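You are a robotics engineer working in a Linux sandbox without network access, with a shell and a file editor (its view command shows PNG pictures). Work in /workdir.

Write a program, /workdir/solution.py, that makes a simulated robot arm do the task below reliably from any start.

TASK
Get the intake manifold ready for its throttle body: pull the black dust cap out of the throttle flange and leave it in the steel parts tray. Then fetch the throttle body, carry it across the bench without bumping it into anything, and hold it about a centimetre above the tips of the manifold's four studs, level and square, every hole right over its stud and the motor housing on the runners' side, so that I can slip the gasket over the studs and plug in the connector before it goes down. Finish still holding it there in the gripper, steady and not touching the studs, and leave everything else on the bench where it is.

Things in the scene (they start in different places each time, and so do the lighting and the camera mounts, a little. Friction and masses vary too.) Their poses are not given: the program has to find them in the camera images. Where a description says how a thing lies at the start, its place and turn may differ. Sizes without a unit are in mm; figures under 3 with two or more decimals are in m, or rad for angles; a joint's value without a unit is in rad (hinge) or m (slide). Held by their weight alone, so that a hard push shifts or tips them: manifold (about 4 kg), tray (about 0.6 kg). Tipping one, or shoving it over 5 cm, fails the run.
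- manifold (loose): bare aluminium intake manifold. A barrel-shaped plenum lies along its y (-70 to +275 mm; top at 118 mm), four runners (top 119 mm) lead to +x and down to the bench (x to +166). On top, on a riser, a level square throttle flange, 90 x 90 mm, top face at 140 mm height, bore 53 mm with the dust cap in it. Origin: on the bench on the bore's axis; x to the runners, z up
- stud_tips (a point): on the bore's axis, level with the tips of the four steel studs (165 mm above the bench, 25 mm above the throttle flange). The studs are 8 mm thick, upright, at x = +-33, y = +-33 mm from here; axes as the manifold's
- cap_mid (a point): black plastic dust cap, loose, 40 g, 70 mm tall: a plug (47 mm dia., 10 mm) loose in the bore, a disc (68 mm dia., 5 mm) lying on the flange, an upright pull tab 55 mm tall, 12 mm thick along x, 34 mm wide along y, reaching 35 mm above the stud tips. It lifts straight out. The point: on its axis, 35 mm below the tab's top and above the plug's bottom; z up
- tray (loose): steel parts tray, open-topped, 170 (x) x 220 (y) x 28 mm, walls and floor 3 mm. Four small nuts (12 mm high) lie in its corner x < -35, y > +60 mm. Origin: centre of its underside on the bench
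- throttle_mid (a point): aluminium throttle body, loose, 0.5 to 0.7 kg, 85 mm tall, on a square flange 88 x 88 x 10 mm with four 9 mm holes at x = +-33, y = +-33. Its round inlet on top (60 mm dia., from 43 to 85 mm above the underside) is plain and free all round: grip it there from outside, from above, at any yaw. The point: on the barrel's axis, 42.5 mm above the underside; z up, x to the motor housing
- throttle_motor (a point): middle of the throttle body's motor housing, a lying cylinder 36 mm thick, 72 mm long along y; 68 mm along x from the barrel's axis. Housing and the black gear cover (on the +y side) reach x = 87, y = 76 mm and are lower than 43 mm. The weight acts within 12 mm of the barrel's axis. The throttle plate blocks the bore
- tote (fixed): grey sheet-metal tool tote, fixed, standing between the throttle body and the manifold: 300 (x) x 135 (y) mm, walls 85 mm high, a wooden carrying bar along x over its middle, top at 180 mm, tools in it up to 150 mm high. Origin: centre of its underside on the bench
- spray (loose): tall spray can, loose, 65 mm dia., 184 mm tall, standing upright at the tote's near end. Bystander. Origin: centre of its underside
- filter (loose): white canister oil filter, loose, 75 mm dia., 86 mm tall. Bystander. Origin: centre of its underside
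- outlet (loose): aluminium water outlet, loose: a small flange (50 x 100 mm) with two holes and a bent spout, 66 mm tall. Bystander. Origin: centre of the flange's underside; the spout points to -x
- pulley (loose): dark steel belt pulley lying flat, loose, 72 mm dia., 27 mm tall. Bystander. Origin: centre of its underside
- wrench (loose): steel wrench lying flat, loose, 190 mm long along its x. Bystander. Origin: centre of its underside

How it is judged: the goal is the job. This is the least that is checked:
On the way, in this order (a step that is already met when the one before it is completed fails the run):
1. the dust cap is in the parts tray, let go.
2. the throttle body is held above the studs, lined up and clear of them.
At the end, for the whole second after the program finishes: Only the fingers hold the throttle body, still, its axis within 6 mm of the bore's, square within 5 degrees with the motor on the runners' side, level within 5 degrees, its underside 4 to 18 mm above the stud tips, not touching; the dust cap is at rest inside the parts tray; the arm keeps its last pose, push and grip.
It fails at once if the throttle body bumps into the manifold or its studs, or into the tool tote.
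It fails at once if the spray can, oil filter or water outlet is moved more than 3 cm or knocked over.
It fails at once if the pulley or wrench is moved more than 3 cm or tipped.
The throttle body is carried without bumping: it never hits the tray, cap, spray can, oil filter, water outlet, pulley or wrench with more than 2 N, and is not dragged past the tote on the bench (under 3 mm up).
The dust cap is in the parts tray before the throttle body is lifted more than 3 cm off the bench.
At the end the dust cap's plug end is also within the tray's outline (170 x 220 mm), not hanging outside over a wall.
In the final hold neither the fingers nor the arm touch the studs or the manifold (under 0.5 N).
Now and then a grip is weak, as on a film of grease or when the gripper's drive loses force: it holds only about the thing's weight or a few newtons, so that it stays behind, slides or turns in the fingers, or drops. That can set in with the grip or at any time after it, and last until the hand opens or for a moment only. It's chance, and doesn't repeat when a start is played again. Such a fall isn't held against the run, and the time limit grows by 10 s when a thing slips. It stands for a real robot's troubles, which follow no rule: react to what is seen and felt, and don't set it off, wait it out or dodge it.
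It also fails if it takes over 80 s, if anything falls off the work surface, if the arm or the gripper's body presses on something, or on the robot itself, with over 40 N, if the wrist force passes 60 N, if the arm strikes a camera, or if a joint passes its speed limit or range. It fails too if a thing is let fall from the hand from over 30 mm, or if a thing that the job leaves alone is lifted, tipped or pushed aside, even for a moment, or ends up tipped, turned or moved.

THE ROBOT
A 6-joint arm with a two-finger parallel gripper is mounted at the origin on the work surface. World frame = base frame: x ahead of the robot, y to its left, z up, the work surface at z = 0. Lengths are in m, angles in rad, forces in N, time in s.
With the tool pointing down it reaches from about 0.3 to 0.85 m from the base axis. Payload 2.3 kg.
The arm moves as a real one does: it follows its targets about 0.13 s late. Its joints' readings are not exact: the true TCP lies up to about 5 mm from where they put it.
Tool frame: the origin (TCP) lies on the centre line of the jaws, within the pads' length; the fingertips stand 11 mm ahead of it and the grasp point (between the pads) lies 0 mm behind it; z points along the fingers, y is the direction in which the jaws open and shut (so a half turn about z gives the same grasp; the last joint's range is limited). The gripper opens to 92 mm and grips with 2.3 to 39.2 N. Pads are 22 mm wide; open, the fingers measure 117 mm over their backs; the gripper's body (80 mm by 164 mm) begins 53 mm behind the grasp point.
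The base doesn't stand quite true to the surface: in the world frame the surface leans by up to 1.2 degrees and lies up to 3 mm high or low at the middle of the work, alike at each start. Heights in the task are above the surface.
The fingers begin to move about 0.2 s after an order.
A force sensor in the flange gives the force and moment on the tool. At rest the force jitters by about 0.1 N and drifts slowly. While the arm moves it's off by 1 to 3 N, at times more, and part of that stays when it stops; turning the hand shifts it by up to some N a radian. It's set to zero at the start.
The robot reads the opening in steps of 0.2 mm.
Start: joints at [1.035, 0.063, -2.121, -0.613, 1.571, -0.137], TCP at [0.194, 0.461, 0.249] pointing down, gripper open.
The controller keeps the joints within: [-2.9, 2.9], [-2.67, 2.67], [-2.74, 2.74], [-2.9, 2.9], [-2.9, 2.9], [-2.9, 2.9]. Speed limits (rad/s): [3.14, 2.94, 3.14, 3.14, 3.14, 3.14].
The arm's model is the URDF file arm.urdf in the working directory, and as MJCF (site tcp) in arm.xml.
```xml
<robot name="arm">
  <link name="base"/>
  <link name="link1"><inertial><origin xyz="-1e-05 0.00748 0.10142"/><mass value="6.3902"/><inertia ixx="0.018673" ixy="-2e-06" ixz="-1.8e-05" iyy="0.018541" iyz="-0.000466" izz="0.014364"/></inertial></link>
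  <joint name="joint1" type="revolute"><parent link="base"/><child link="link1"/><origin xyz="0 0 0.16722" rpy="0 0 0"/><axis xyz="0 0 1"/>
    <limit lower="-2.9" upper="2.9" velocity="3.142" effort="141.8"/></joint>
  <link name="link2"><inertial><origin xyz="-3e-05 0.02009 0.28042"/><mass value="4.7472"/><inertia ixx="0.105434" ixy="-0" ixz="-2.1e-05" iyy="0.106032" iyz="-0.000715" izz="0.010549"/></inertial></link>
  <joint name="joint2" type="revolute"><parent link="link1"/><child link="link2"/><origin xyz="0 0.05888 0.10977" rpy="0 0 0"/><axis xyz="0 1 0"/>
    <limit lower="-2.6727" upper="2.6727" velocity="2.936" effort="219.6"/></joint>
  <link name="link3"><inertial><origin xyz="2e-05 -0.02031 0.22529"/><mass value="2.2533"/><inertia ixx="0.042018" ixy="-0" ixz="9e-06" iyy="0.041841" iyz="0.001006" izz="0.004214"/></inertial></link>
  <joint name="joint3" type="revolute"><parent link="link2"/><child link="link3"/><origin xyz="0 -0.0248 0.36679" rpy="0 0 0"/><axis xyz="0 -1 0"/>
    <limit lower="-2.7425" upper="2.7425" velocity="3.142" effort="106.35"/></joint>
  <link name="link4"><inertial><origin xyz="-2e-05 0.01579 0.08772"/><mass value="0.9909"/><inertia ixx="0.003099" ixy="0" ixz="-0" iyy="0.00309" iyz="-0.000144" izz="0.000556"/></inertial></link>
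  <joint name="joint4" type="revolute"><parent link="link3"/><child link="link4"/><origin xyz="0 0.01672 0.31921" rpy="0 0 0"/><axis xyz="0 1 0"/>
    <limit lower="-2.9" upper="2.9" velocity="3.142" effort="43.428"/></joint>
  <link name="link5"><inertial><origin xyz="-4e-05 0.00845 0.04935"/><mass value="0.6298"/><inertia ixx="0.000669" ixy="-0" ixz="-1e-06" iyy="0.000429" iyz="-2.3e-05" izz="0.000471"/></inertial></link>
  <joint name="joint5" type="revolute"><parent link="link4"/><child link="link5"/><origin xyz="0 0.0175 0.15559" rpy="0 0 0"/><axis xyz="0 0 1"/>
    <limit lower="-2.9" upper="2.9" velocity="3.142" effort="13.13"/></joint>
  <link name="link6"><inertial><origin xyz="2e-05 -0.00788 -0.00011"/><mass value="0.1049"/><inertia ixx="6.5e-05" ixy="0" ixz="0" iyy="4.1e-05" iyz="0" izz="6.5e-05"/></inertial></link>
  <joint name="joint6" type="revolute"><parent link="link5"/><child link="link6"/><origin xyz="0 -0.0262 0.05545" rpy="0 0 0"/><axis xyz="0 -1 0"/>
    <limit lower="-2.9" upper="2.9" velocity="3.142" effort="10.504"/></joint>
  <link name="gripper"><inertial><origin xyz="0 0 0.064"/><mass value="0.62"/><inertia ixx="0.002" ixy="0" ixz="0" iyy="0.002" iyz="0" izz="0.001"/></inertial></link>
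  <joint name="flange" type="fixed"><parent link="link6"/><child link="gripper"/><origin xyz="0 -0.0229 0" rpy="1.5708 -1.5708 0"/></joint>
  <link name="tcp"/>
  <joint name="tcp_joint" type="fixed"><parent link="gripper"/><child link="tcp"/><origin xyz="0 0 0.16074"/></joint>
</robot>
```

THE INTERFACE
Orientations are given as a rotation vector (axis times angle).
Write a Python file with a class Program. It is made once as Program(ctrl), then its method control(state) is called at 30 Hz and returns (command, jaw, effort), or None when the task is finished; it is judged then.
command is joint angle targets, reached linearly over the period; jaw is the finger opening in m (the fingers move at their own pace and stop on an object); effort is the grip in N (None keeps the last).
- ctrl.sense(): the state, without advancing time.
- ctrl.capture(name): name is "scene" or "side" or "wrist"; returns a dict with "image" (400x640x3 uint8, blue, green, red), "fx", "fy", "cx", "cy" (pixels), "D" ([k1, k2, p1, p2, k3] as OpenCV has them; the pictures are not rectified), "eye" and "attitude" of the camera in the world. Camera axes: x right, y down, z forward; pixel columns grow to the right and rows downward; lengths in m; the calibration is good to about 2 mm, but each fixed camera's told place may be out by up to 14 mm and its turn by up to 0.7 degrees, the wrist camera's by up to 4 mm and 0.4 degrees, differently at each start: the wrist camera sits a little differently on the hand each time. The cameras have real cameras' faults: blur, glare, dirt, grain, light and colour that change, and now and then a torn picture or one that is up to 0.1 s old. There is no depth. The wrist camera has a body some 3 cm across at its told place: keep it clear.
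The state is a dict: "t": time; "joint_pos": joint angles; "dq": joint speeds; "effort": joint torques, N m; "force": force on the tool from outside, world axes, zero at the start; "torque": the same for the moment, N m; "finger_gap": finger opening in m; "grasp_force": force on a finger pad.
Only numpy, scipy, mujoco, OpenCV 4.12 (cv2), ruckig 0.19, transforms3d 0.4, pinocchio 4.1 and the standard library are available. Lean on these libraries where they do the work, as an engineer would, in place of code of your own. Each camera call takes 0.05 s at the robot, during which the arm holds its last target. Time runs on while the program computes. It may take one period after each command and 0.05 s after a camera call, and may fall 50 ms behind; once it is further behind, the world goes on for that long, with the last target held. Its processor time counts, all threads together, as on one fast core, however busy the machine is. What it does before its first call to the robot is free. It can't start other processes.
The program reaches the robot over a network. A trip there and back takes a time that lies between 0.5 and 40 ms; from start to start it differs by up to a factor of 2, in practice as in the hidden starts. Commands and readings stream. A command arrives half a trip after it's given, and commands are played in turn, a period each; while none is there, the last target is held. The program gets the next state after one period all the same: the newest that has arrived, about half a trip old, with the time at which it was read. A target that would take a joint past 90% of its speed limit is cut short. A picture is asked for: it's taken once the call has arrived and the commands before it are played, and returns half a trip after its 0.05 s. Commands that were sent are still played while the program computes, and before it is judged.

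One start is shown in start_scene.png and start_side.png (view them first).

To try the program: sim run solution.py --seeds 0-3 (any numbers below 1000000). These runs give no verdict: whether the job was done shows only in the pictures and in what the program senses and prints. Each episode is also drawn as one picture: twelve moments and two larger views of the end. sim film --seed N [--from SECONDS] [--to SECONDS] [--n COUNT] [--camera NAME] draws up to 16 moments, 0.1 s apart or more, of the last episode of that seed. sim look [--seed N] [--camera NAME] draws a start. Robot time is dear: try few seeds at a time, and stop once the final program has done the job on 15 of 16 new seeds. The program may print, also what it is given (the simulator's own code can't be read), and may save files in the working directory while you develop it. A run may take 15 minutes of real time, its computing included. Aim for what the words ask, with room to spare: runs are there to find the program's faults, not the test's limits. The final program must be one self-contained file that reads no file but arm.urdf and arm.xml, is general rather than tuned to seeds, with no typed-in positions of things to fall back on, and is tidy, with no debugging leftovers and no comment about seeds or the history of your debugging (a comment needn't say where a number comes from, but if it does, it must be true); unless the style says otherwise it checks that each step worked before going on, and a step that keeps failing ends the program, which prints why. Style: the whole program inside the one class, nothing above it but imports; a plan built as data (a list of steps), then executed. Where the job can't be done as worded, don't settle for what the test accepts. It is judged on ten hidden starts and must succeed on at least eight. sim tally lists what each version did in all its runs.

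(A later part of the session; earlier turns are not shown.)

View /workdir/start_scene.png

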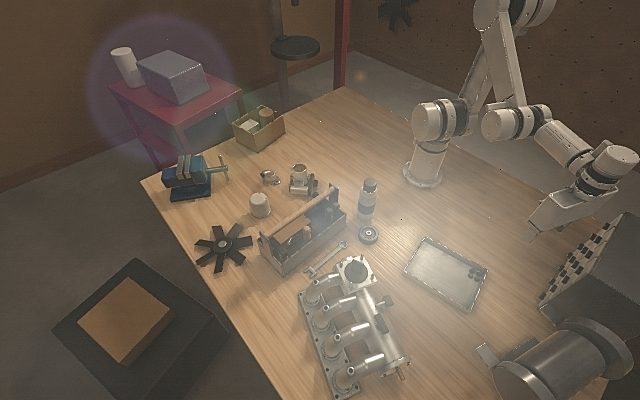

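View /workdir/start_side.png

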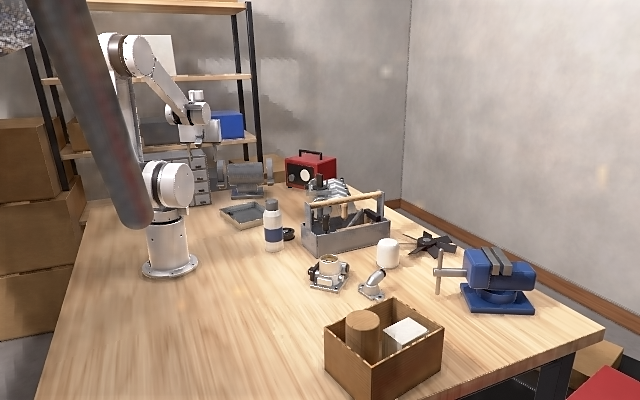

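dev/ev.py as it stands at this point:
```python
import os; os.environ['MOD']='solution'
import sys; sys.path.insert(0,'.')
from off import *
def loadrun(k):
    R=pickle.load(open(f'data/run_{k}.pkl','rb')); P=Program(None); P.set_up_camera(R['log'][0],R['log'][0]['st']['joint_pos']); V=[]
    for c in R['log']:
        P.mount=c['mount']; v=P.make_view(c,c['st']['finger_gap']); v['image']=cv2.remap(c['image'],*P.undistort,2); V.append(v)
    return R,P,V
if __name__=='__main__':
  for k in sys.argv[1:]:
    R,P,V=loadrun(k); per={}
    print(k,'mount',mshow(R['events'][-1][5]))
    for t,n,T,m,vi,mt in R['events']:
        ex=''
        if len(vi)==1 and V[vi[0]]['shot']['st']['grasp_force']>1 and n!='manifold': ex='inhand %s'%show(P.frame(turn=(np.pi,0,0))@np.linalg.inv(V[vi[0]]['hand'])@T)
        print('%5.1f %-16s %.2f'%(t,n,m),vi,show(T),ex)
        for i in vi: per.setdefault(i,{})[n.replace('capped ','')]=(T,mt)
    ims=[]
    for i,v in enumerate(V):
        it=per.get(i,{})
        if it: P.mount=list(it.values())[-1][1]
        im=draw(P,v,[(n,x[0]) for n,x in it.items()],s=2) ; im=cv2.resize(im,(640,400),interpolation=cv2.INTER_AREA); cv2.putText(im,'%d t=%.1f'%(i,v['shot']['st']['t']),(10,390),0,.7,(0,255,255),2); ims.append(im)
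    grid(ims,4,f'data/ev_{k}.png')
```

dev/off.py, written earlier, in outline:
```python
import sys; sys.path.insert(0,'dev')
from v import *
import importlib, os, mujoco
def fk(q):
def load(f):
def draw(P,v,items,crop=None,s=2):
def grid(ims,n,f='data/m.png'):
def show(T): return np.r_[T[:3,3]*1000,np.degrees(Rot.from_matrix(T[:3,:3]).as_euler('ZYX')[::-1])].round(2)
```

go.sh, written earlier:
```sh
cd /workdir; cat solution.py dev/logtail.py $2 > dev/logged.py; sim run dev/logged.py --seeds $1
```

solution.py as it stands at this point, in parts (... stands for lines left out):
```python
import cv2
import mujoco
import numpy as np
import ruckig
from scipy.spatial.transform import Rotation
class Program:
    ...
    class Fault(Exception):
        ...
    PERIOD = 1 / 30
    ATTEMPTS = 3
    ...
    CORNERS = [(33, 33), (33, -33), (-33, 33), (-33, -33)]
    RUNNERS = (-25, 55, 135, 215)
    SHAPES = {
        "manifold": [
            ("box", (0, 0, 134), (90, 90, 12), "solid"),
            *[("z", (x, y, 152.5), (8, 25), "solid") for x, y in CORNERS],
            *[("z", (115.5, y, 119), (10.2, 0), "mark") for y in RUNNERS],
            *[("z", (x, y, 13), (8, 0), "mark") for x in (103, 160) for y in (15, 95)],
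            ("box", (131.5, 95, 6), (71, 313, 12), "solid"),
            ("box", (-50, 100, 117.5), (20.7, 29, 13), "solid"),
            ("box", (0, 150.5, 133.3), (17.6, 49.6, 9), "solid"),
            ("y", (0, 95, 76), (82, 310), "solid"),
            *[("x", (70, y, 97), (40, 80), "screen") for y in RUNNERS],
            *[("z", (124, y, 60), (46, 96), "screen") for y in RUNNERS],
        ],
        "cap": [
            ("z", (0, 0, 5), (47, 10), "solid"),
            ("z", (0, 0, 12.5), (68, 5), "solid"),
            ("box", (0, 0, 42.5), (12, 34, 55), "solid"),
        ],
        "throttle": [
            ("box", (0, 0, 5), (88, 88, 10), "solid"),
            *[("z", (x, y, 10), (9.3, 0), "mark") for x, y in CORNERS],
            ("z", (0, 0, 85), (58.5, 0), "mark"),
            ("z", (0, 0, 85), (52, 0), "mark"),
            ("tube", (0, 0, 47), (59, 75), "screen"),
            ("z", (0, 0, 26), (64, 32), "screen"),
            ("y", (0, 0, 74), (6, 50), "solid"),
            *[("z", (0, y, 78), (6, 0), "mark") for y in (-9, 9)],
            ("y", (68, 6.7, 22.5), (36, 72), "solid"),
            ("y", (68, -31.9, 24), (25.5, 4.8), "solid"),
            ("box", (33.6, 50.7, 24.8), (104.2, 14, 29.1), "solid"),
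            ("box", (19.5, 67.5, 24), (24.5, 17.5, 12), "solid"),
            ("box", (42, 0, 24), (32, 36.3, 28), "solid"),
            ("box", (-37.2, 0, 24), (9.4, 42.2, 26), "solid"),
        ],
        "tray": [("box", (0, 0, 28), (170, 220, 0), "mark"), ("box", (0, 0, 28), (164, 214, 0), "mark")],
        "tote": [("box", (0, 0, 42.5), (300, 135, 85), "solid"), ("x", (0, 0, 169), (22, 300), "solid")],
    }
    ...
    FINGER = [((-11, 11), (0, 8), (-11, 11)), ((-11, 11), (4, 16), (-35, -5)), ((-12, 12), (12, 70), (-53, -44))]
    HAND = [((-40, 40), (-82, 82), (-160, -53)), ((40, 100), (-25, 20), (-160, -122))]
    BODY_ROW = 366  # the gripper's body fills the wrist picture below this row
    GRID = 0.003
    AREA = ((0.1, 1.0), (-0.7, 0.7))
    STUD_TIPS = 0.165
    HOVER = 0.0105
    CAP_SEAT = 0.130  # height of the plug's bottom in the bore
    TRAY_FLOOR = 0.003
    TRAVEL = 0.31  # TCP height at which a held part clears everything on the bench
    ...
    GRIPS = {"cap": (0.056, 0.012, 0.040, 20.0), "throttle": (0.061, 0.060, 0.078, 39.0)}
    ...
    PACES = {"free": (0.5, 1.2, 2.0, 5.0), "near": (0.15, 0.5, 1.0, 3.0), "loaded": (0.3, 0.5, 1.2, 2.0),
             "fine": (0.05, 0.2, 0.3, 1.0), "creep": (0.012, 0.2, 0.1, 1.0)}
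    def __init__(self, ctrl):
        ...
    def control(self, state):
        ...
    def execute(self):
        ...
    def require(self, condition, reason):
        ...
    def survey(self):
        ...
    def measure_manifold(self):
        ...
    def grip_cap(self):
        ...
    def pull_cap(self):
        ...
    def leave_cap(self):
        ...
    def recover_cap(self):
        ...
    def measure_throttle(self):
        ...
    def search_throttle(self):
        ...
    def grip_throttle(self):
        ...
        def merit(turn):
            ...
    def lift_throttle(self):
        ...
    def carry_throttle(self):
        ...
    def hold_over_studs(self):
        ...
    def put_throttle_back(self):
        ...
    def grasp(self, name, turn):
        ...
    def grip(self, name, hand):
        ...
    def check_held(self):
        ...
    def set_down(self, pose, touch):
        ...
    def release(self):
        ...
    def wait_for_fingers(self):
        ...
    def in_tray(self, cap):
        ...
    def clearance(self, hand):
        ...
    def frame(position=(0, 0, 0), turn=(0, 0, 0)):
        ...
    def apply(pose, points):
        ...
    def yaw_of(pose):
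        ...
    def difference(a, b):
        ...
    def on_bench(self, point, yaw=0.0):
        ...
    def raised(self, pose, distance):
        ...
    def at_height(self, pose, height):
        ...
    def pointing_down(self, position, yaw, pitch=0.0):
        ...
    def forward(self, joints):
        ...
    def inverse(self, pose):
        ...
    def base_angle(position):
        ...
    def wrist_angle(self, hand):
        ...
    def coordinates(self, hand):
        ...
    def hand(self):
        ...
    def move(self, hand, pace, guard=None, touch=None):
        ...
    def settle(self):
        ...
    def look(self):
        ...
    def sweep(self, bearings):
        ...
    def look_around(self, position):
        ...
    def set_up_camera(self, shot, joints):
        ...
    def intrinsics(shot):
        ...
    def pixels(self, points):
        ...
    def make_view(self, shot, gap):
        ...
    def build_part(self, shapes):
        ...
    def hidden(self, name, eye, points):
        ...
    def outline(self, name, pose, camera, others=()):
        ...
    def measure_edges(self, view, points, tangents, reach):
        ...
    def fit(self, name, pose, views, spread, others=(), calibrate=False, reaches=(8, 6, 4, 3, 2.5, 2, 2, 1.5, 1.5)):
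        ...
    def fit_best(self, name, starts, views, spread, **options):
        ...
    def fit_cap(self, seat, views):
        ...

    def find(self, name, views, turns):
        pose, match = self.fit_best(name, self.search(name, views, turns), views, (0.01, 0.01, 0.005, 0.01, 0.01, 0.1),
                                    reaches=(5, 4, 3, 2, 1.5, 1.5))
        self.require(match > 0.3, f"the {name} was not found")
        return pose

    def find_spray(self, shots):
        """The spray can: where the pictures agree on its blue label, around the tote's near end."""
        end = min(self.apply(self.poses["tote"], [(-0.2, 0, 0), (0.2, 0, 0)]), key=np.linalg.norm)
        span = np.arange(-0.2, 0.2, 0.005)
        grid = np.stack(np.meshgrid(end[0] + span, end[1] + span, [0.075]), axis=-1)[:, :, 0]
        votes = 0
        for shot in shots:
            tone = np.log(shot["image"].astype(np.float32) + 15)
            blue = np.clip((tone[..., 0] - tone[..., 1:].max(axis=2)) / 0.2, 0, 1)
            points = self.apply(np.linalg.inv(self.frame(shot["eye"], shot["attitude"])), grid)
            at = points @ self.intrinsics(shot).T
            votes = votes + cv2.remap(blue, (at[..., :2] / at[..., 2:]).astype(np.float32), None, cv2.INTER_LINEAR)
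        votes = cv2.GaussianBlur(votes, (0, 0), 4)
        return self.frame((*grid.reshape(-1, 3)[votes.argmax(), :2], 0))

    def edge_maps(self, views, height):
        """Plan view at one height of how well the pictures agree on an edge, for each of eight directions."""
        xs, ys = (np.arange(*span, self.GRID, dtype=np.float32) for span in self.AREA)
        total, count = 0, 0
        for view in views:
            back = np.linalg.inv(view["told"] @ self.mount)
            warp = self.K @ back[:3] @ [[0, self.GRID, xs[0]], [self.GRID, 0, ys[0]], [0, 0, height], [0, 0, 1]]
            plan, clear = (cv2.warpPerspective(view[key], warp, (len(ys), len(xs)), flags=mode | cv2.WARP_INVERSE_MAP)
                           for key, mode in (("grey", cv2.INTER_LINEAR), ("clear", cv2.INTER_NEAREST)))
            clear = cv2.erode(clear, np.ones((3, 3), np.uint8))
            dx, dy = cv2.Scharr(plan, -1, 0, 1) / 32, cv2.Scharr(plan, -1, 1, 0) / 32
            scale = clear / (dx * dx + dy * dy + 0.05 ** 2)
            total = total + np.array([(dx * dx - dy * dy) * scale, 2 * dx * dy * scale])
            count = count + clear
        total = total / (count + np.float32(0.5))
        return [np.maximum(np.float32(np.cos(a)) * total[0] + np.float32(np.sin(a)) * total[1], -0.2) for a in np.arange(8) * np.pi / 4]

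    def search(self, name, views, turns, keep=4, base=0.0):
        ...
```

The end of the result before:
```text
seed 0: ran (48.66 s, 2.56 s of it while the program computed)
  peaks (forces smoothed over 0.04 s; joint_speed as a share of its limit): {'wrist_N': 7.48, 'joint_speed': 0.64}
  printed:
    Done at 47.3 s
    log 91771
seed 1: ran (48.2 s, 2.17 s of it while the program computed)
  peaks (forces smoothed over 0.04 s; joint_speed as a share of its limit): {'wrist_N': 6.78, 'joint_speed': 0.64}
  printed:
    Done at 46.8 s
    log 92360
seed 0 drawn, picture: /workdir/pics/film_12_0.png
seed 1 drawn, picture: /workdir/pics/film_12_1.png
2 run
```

```bash
cd /workdir; python dev/ev.py 91771 92360
```

View /workdir/pics/film_12_0.png

View /workdir/data/ev_92360.png

```text
91771 mount [-2.4   0.5   0.19  0.18  0.23  0.09]
  6.5 capped manifold  0.43 [0, 1, 2, 3] [628.92 239.97  -3.04  -1.24   1.1  -31.61] 
  6.5 throttle         0.64 [0, 1, 2, 3] [ 408.7  -230.      0.4     0.38   -0.13   46.57] 
  6.5 tray             0.48 [0, 1, 2, 3] [393.6  368.81  -1.44   0.16  -0.1  174.2 ] 
  6.5 tote             0.49 [0, 1, 2, 3] [601.61 -21.66   2.33  -0.29   0.09 177.73] 
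  6.5 spray            0.00 [] [ 386.77 -118.74    0.      0.      0.      0.  ] 
 14.3 capped manifold  0.42 [4, 5, 6] [631.41 241.78  -4.57  -0.42   1.23 -31.42] 
 14.3 cap              0.35 [4, 5, 6] [634.14 241.21 125.26   0.53   1.18  11.32] 
 14.3 manifold         0.60 [4, 5, 6] [631.51 241.85  -4.23  -0.82   0.84 -31.41] 
 14.3 cap              0.38 [4, 5, 6] [634.29 242.6  125.51  -0.07   1.17   9.  ] 
 19.1 cap              0.52 [7] [634.88 241.23 124.57  -0.35   1.32  10.19] inhand [ -1.55  -0.32 -57.1   -0.31   0.17 -88.83]
 20.4 cap              0.68 [8] [635.93 241.06 197.03  -1.07   1.71  10.56] inhand [ -2.01  -0.25 -59.1   -1.03   0.49 -88.46]
 23.9 cap              0.59 [9] [394.36 369.19  33.22  -1.1    0.41 -60.37] inhand [ -2.13  -0.1  -59.64  -1.08   0.55 -88.83]
 27.6 cap              0.69 [10] [394.35 369.11  -3.03  -1.79   0.21 -58.04] 
 34.5 throttle         0.68 [11, 12, 13] [ 408.92 -232.49    0.68    0.17    0.58   46.49] 
 39.0 throttle         0.54 [14] [ 409.43 -232.19    1.76    0.31    0.14   46.38] inhand [  0.3    0.76 -60.13  -0.3   -0.84  89.88]
 40.1 throttle         0.61 [15] [ 409.09 -232.78   17.43    0.5     0.39   46.48] inhand [  0.62   0.25 -59.12  -0.18  -0.6   90.01]
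 42.0 throttle         0.59 [16] [ 413.78 -231.2   250.28    0.56    0.29   46.46] inhand [  0.63   0.36 -58.95  -0.18  -0.7   89.96]
 44.8 throttle         0.62 [17] [636.03 242.86 250.51  -1.06   1.61 -31.33] inhand [  0.67   0.25 -59.12  -0.37   0.03  90.04]
 46.1 throttle         0.58 [18] [635.74 242.74 191.58  -0.81   0.9  -31.4 ] inhand [  0.74   0.14 -58.91  -0.39   0.13  90.05]
 46.1 manifold         0.56 [18] [631.75 241.55  -4.22  -0.82   0.84 -31.27] 
 47.3 throttle         0.59 [19] [635.01 242.28 170.86  -0.85   0.83 -31.26] inhand [  0.69   0.19 -59.05  -0.38   0.08  90.05]
 47.3 manifold         0.61 [19] [631.9  241.55  -4.22  -0.83   0.84 -31.27] 
92360 mount [1.85 1.2  0.37 0.24 0.07 0.01]
  6.3 capped manifold  0.39 [0, 1, 2, 3] [539.32 218.41  -1.47  -0.65   0.65  -4.3 ] 
  6.3 throttle         0.53 [0, 1, 2, 3] [ 459.   -235.25    2.99   -0.08    0.58 -174.71] 
  6.3 tray             0.55 [0, 1, 2, 3] [343.6  276.29   2.38   0.08   0.66   6.48] 
  6.3 tote             0.50 [0, 1, 2, 3] [513.94 -74.14   2.73  -0.29   0.19  -0.59] 
  6.3 spray            0.00 [] [478.95 -52.08   0.     0.     0.     0.  ] 
 13.7 capped manifold  0.44 [4, 5, 6] [538.99 219.3   -4.65  -0.35   1.25  -4.63] 
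 13.7 cap              0.36 [4, 5, 6] [541.96 219.68 125.19  -0.29   1.26  -2.31] 
 13.7 manifold         0.67 [4, 5, 6] [539.91 217.18  -4.24  -0.42   1.1   -4.63] 
 13.7 cap              0.50 [4, 5, 6] [542.75 217.71 125.39  -0.21   1.14   4.89] 
 18.5 cap              0.54 [7] [543.18 216.86 125.05  -0.21   1.21   5.6 ] inhand [ -0.99  -0.25 -56.56  -0.01   0.1  -89.3 ]
 19.9 cap              0.73 [8] [544.17 216.26 197.24  -1.05   1.51   5.77] inhand [ -1.64  -0.23 -58.48  -0.83   0.3  -89.1 ]
 23.3 cap              0.63 [9] [344.69 276.71  33.79  -1.24  -0.72 -61.16] inhand [ -1.69  -0.23 -58.18  -1.06  -0.7  -90.27]
 26.9 cap              0.66 [10] [343.87 275.87  -2.52  -0.99   0.5  -59.74] 
 33.6 throttle         0.65 [11, 12, 13] [ 456.81 -238.44   -0.74   -0.02   -1.02 -174.75] 
 37.6 throttle         0.55 [14] [ 456.63 -238.9     0.4     0.41   -1.56 -174.47] inhand [  0.04  -0.39 -60.25   0.14  -0.46 -89.72]
 38.8 throttle         0.57 [15] [ 456.42 -238.74   15.02    0.31   -1.66 -174.49] inhand [  0.04  -0.37 -60.18   0.09  -0.49 -89.71]
 40.7 throttle         0.55 [16] [ 461.32 -236.98  249.84    0.16   -1.47 -174.53] inhand [  0.13   0.07 -59.36  -0.    -0.26 -89.77]
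 44.3 throttle         0.59 [17] [544.91 218.77 250.81  -0.32   1.58  -4.61] inhand [  0.16  -0.03 -59.29   0.05   0.24 -89.73]
 45.6 throttle         0.59 [18] [544.21 218.7  191.24  -0.39   1.11  -4.6 ] inhand [  0.14  -0.02 -59.25   0.03   0.27 -89.72]
 45.6 manifold         0.70 [18] [539.98 217.23  -4.27  -0.42   1.11  -4.68] 
 46.8 throttle         0.60 [19] [543.28 218.41 170.99  -0.4    1.11  -4.66] inhand [  0.14  -0.06 -59.35   0.05   0.25 -89.7 ]
 46.8 manifold         0.76 [19] [540.08 217.27  -4.28  -0.42   1.12  -4.7 ]
```

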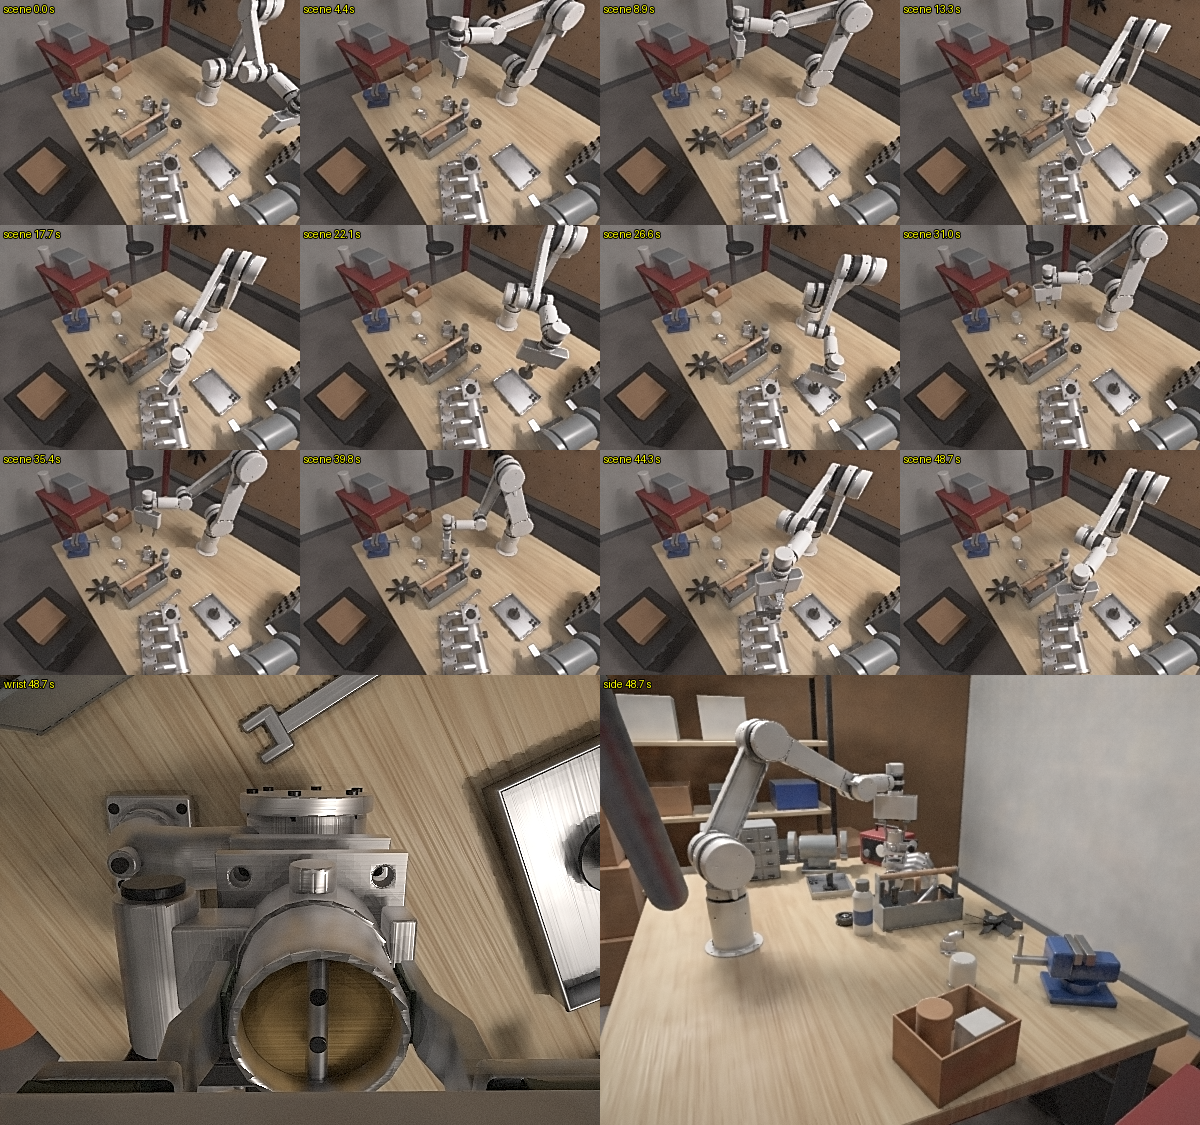

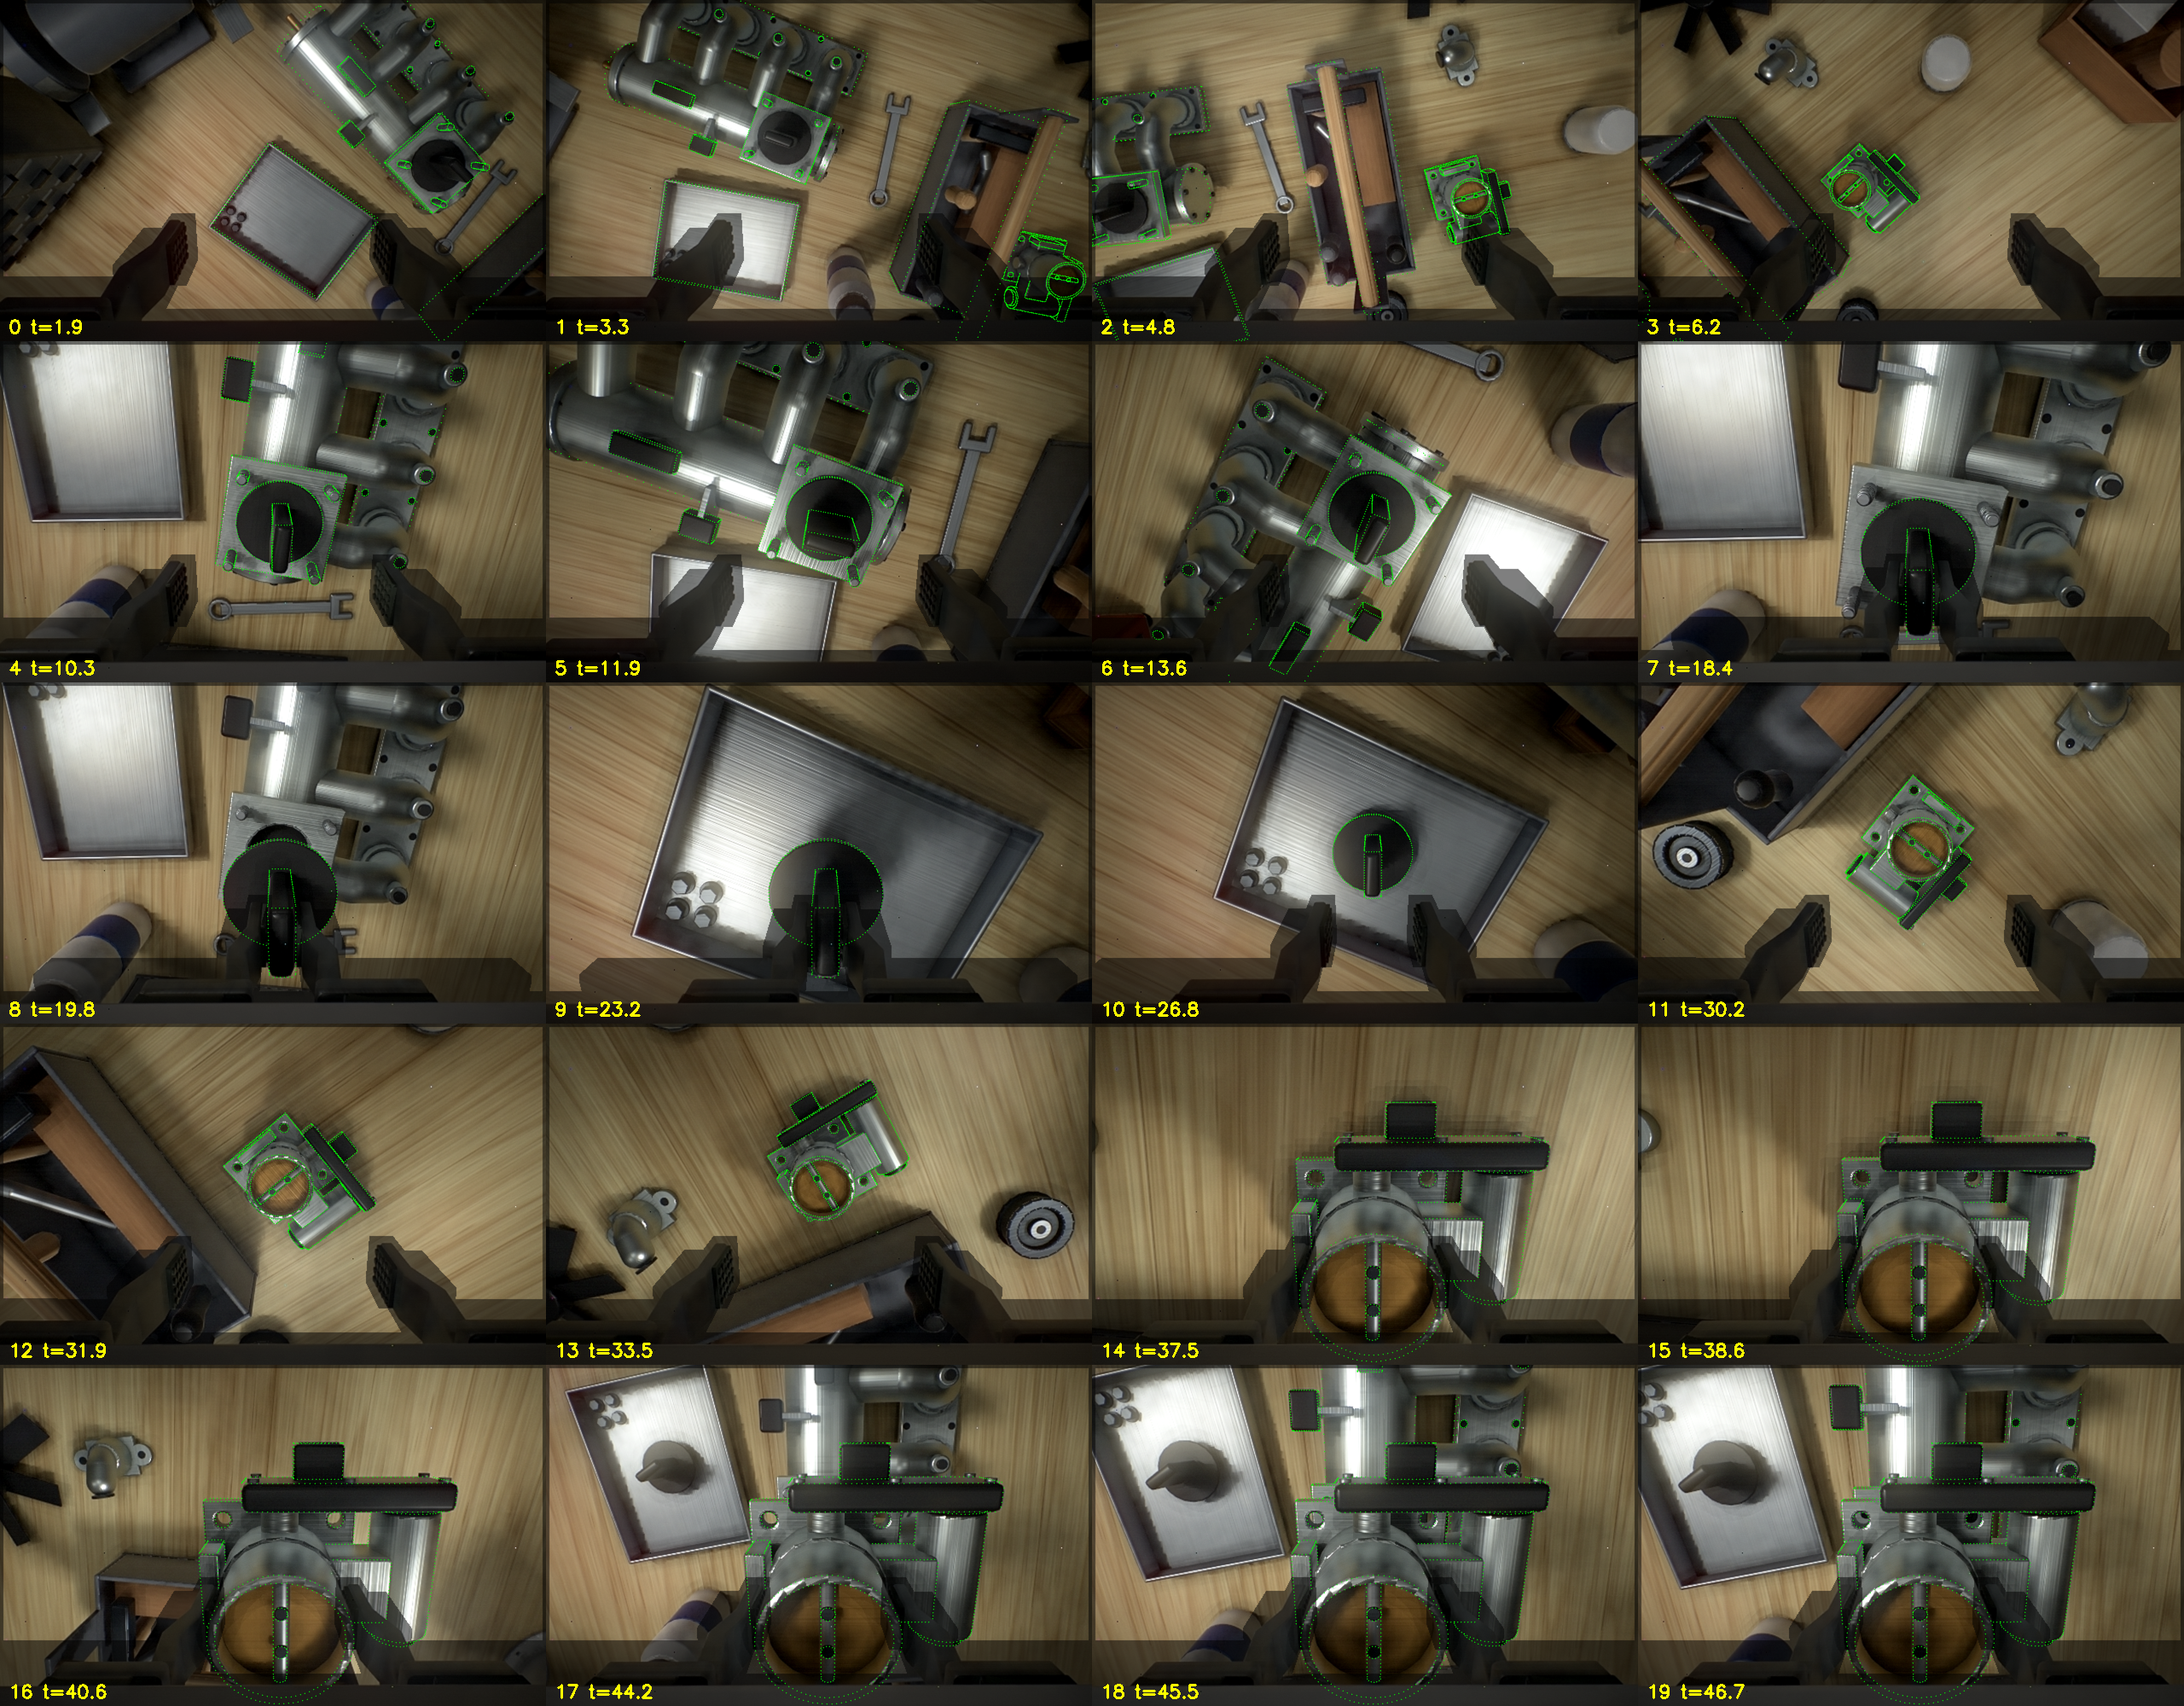

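```bash
cd /workdir; cat > dev/t5.py <<'E'
from off import *
rows=[]
for f in sorted(glob.glob('data/sv*')):
    L=pickle.load(open(f,'rb')); r=[]
    span=np.arange(-.2,.2,.002); g=np.stack(np.meshgrid(.38+span,-.05+span,[.075]),-1)[:,:,0]; r2=[]
    for c in [L[i] for i in (3,4,5,6,7,1)]:
        uv=proj(c,g).astype('f4'); im=cv2.remap(c['image'],uv,None,1); r.append(im)
        t=np.log(cv2.GaussianBlur(im.astype('f4'),(0,0),1.5)+15); b=t[...,0]-t[...,1:].mean(2)
        r2.append(cv2.cvtColor(np.clip(b*500,0,255).astype('u1'),cv2.COLOR_GRAY2BGR))
    rows.append(np.hstack(r+r2))
cv2.imwrite('data/m.png',np.vstack(rows))
E
python dev/t5.py
```

View /workdir/data/m.png

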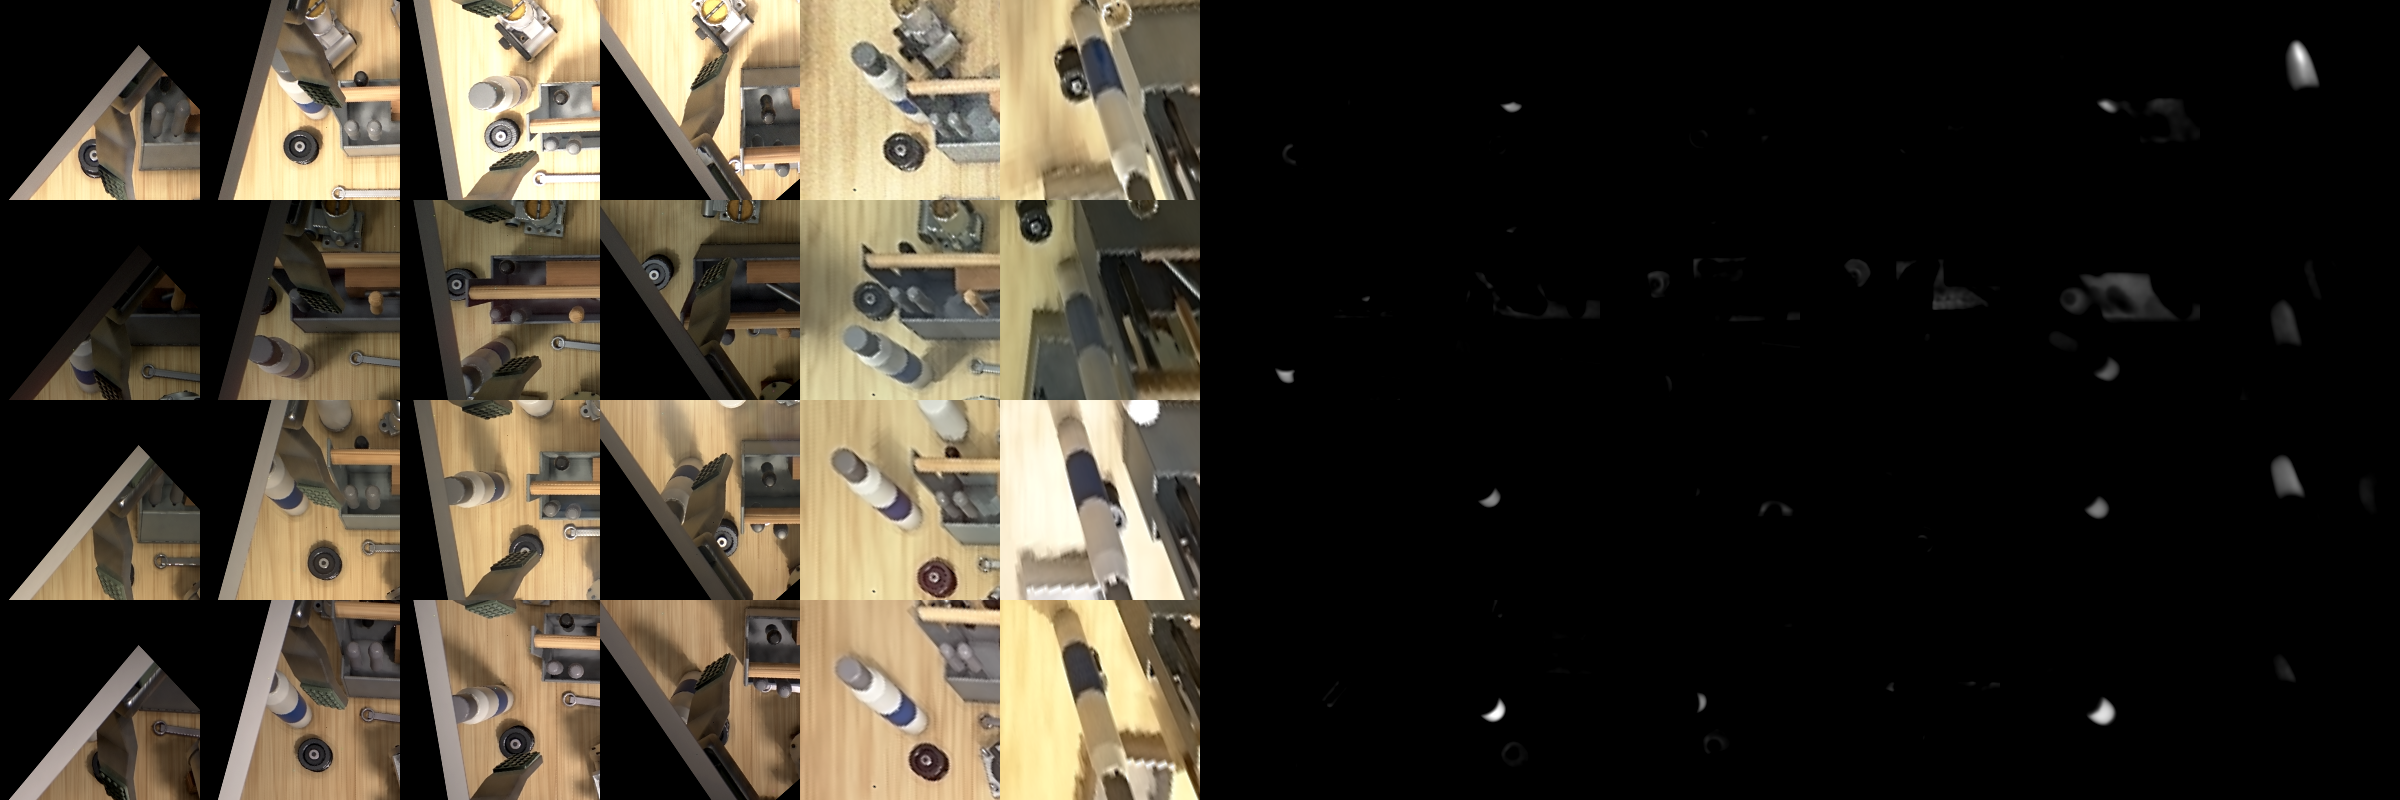

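```bash
cd /workdir; python - <<'E'
s=open('solution.py').read()
a=s.index('    def find_spray'); b=s.index('    def edge_maps')
s=s[:a]+'''    def find_spray(self, shots):
        """The spray can: the spot near the tote's near end where the pictures show a blue band between two white ones."""
        end = min(self.apply(self.poses["tote"], [(-0.2, 0, 0), (0.2, 0, 0)]), key=np.linalg.norm)
        span = np.arange(-0.18, 0.18, 0.004)
        spots = end + np.stack(np.meshgrid(span, span, [0.0]), axis=-1)[:, :, 0]
        votes = 0
        for shot in shots:
            tone = np.log(cv2.GaussianBlur(shot["image"].astype(np.float32), (0, 0), 1.0) + 15)
            towards = (shot["eye"] - spots) * (1, 1, 0)
            front = spots + 0.0325 * towards / np.linalg.norm(towards, axis=-1, keepdims=True)
            bands = []
            for height in (0.02, 0.055, 0.075, 0.115):
                at = self.apply(np.linalg.inv(self.frame(shot["eye"], shot["attitude"])), front + (0, 0, height)) @ self.intrinsics(shot).T
                bands.append(cv2.remap(tone, (at[..., :2] / at[..., 2:]).astype(np.float32), None, cv2.INTER_LINEAR))
            white, label = np.minimum(bands[0], bands[3]), np.maximum(bands[1], bands[2])
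            darker = np.clip((white - label)[..., 2] / 0.4, 0, 1)
            votes = votes + darker * np.clip((label[..., 0] - label[..., 1] + 0.1) / 0.3, 0, 1)
        votes = cv2.GaussianBlur(votes, (0, 0), 3)
        self.votes = votes
        return self.frame(spots.reshape(-1, 3)[votes.argmax()])

'''+s[b:]
open('solution.py','w').write(s)
E
cat > dev/t6.py <<'E'
from ev import *
rows=[]
TO={'91771':(.605,-.023),'92360':(.514,-.073),'93428':(.607,-.078),'93612':(.616,-.149)}
for k,t in TO.items():
    L=pickle.load(open(f'data/sv_{k}.pkl','rb')); P=Program(None); P.poses['tote']=P.frame((*t,0))
    S=P.find_spray([L[i] for i in (3,4,5,6,7,1)]); print(S[:3,3],P.votes.max()); r=[]
    for i in (4,5,7,1):
        c=L[i]; im=c['image'].copy(); uv=proj(c,S[:3,3]+np.outer([0,.06,.12,.184],[0,0,1]))
        for u in uv: cv2.circle(im,tuple(u.astype(int).tolist()),2,(0,0,255),-1)
        r.append(cv2.resize(cv2.getRectSubPix(im,(130,130),tuple(uv[1].tolist())),(300,300)))
    r.append(cv2.resize(cv2.cvtColor(np.clip(P.votes*120,0,255).astype('u1'),8),(300,300))); rows.append(np.hstack(r))
cv2.imwrite('data/m.png',np.vstack(rows))
E
python dev/t6.py
```

View /workdir/data/m.png

```text
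[ 0.385 -0.067  0.   ] 1.2274843
[0.35  0.067 0.   ] 0.90506357
[ 0.347 -0.062  0.   ] 1.3682312
[ 0.352 -0.049  0.   ] 1.5803964
```

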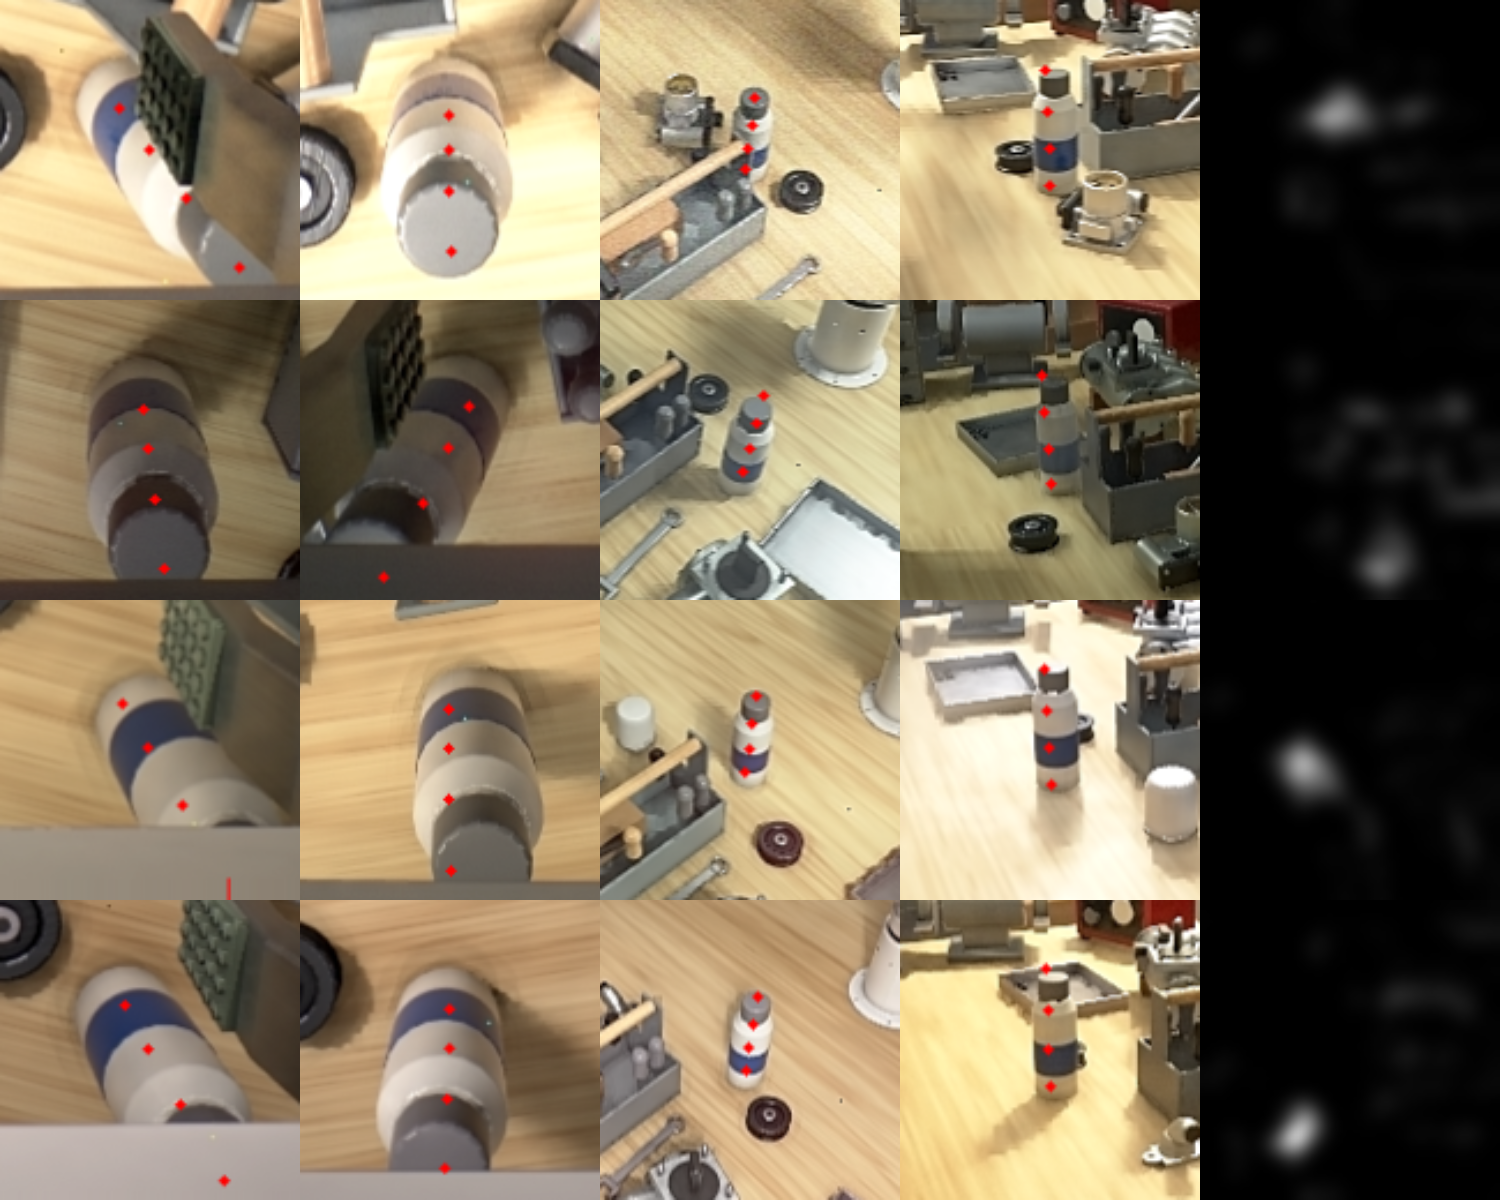

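```bash
cd /workdir; python - <<'E'
s=open('solution.py').read()
s=s.replace("(0.02, 0.055, 0.075, 0.115)","(0.022, 0.060, 0.080, 0.120)")
s=s.replace("""        votes = cv2.GaussianBlur(votes, (0, 0), 3)
        self.votes = votes
""","""        beside_tote = np.any(np.abs(self.apply(np.linalg.inv(self.poses["tote"]), spots)[..., :2]) > (0.165, 0.085), axis=-1)
        votes = cv2.GaussianBlur(votes, (0, 0), 3) * beside_tote
""")
open('solution.py','w').write(s)
E
bash dev/go.sh 2-7
```

```text
seed 2: ran (62.26 s, 3.39 s of it while the program computed)
  peaks (forces smoothed over 0.04 s; joint_speed as a share of its limit): {'wrist_N': 6.86, 'joint_speed': 0.64}
  printed:
    41.4 s, lift the throttle body: the throttle fell out of the fingers
    Done at 60.9 s
    log 93428
seed 3: ran (48.58 s, 2.89 s of it while the program computed)
  peaks (forces smoothed over 0.04 s; joint_speed as a share of its limit): {'wrist_N': 7.31, 'joint_speed': 0.63}
  printed:
    Done at 47.2 s
    log 93612
seed 4: ran (49.81 s, 3.39 s of it while the program computed)
  peaks (forces smoothed over 0.04 s; joint_speed as a share of its limit): {'wrist_N': 6.18, 'joint_speed': 0.63}
  printed:
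    Done at 48.4 s
    log 93289
seed 5: ran (64.93 s, 5.3 s of it while the program computed)
  peaks (forces smoothed over 0.04 s; joint_speed as a share of its limit): {'wrist_N': 1.15, 'joint_speed': 0.84}
  printed:
    33.7 s, measure the throttle body: the throttle body matches its model poorly (0.39)
    45.4 s, measure the throttle body: the throttle body matches its model poorly (0.39)
    57.3 s, measure the throttle body: the throttle body matches its model poorly (0.39)
    Stopped, could not measure the throttle body: failed 3 times
    log 92772
seed 6: ran (82.83 s, 4.14 s of it while the program computed)
  peaks (forces smoothed over 0.04 s; joint_speed as a share of its limit): {'wrist_N': 7.79, 'joint_speed': 0.64}
  printed:
    20.2 s, pull the cap: the cap fell out of the fingers
    55.6 s, carry it to the manifold: the throttle slipped 6.0 mm, 0.5 deg, match 0.38
    Done at 81.5 s
    log 92119
seed 7: ran (49.32 s, 2.84 s of it while the program computed)
  peaks (forces smoothed over 0.04 s; joint_speed as a share of its limit): {'wrist_N': 7.28, 'joint_speed': 0.64}
  printed:
    Done at 48.0 s
    log 90947
seed 2 drawn, picture: /workdir/pics/film_18_2.png
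seed 3 drawn, picture: /workdir/pics/film_18_3.png
seed 4 drawn, picture: /workdir/pics/film_18_4.png
seed 5 drawn, picture: /workdir/pics/film_18_5.png
seed 6 drawn, picture: /workdir/pics/film_18_6.png
seed 7 drawn, picture: /workdir/pics/film_18_7.png
6 run
```

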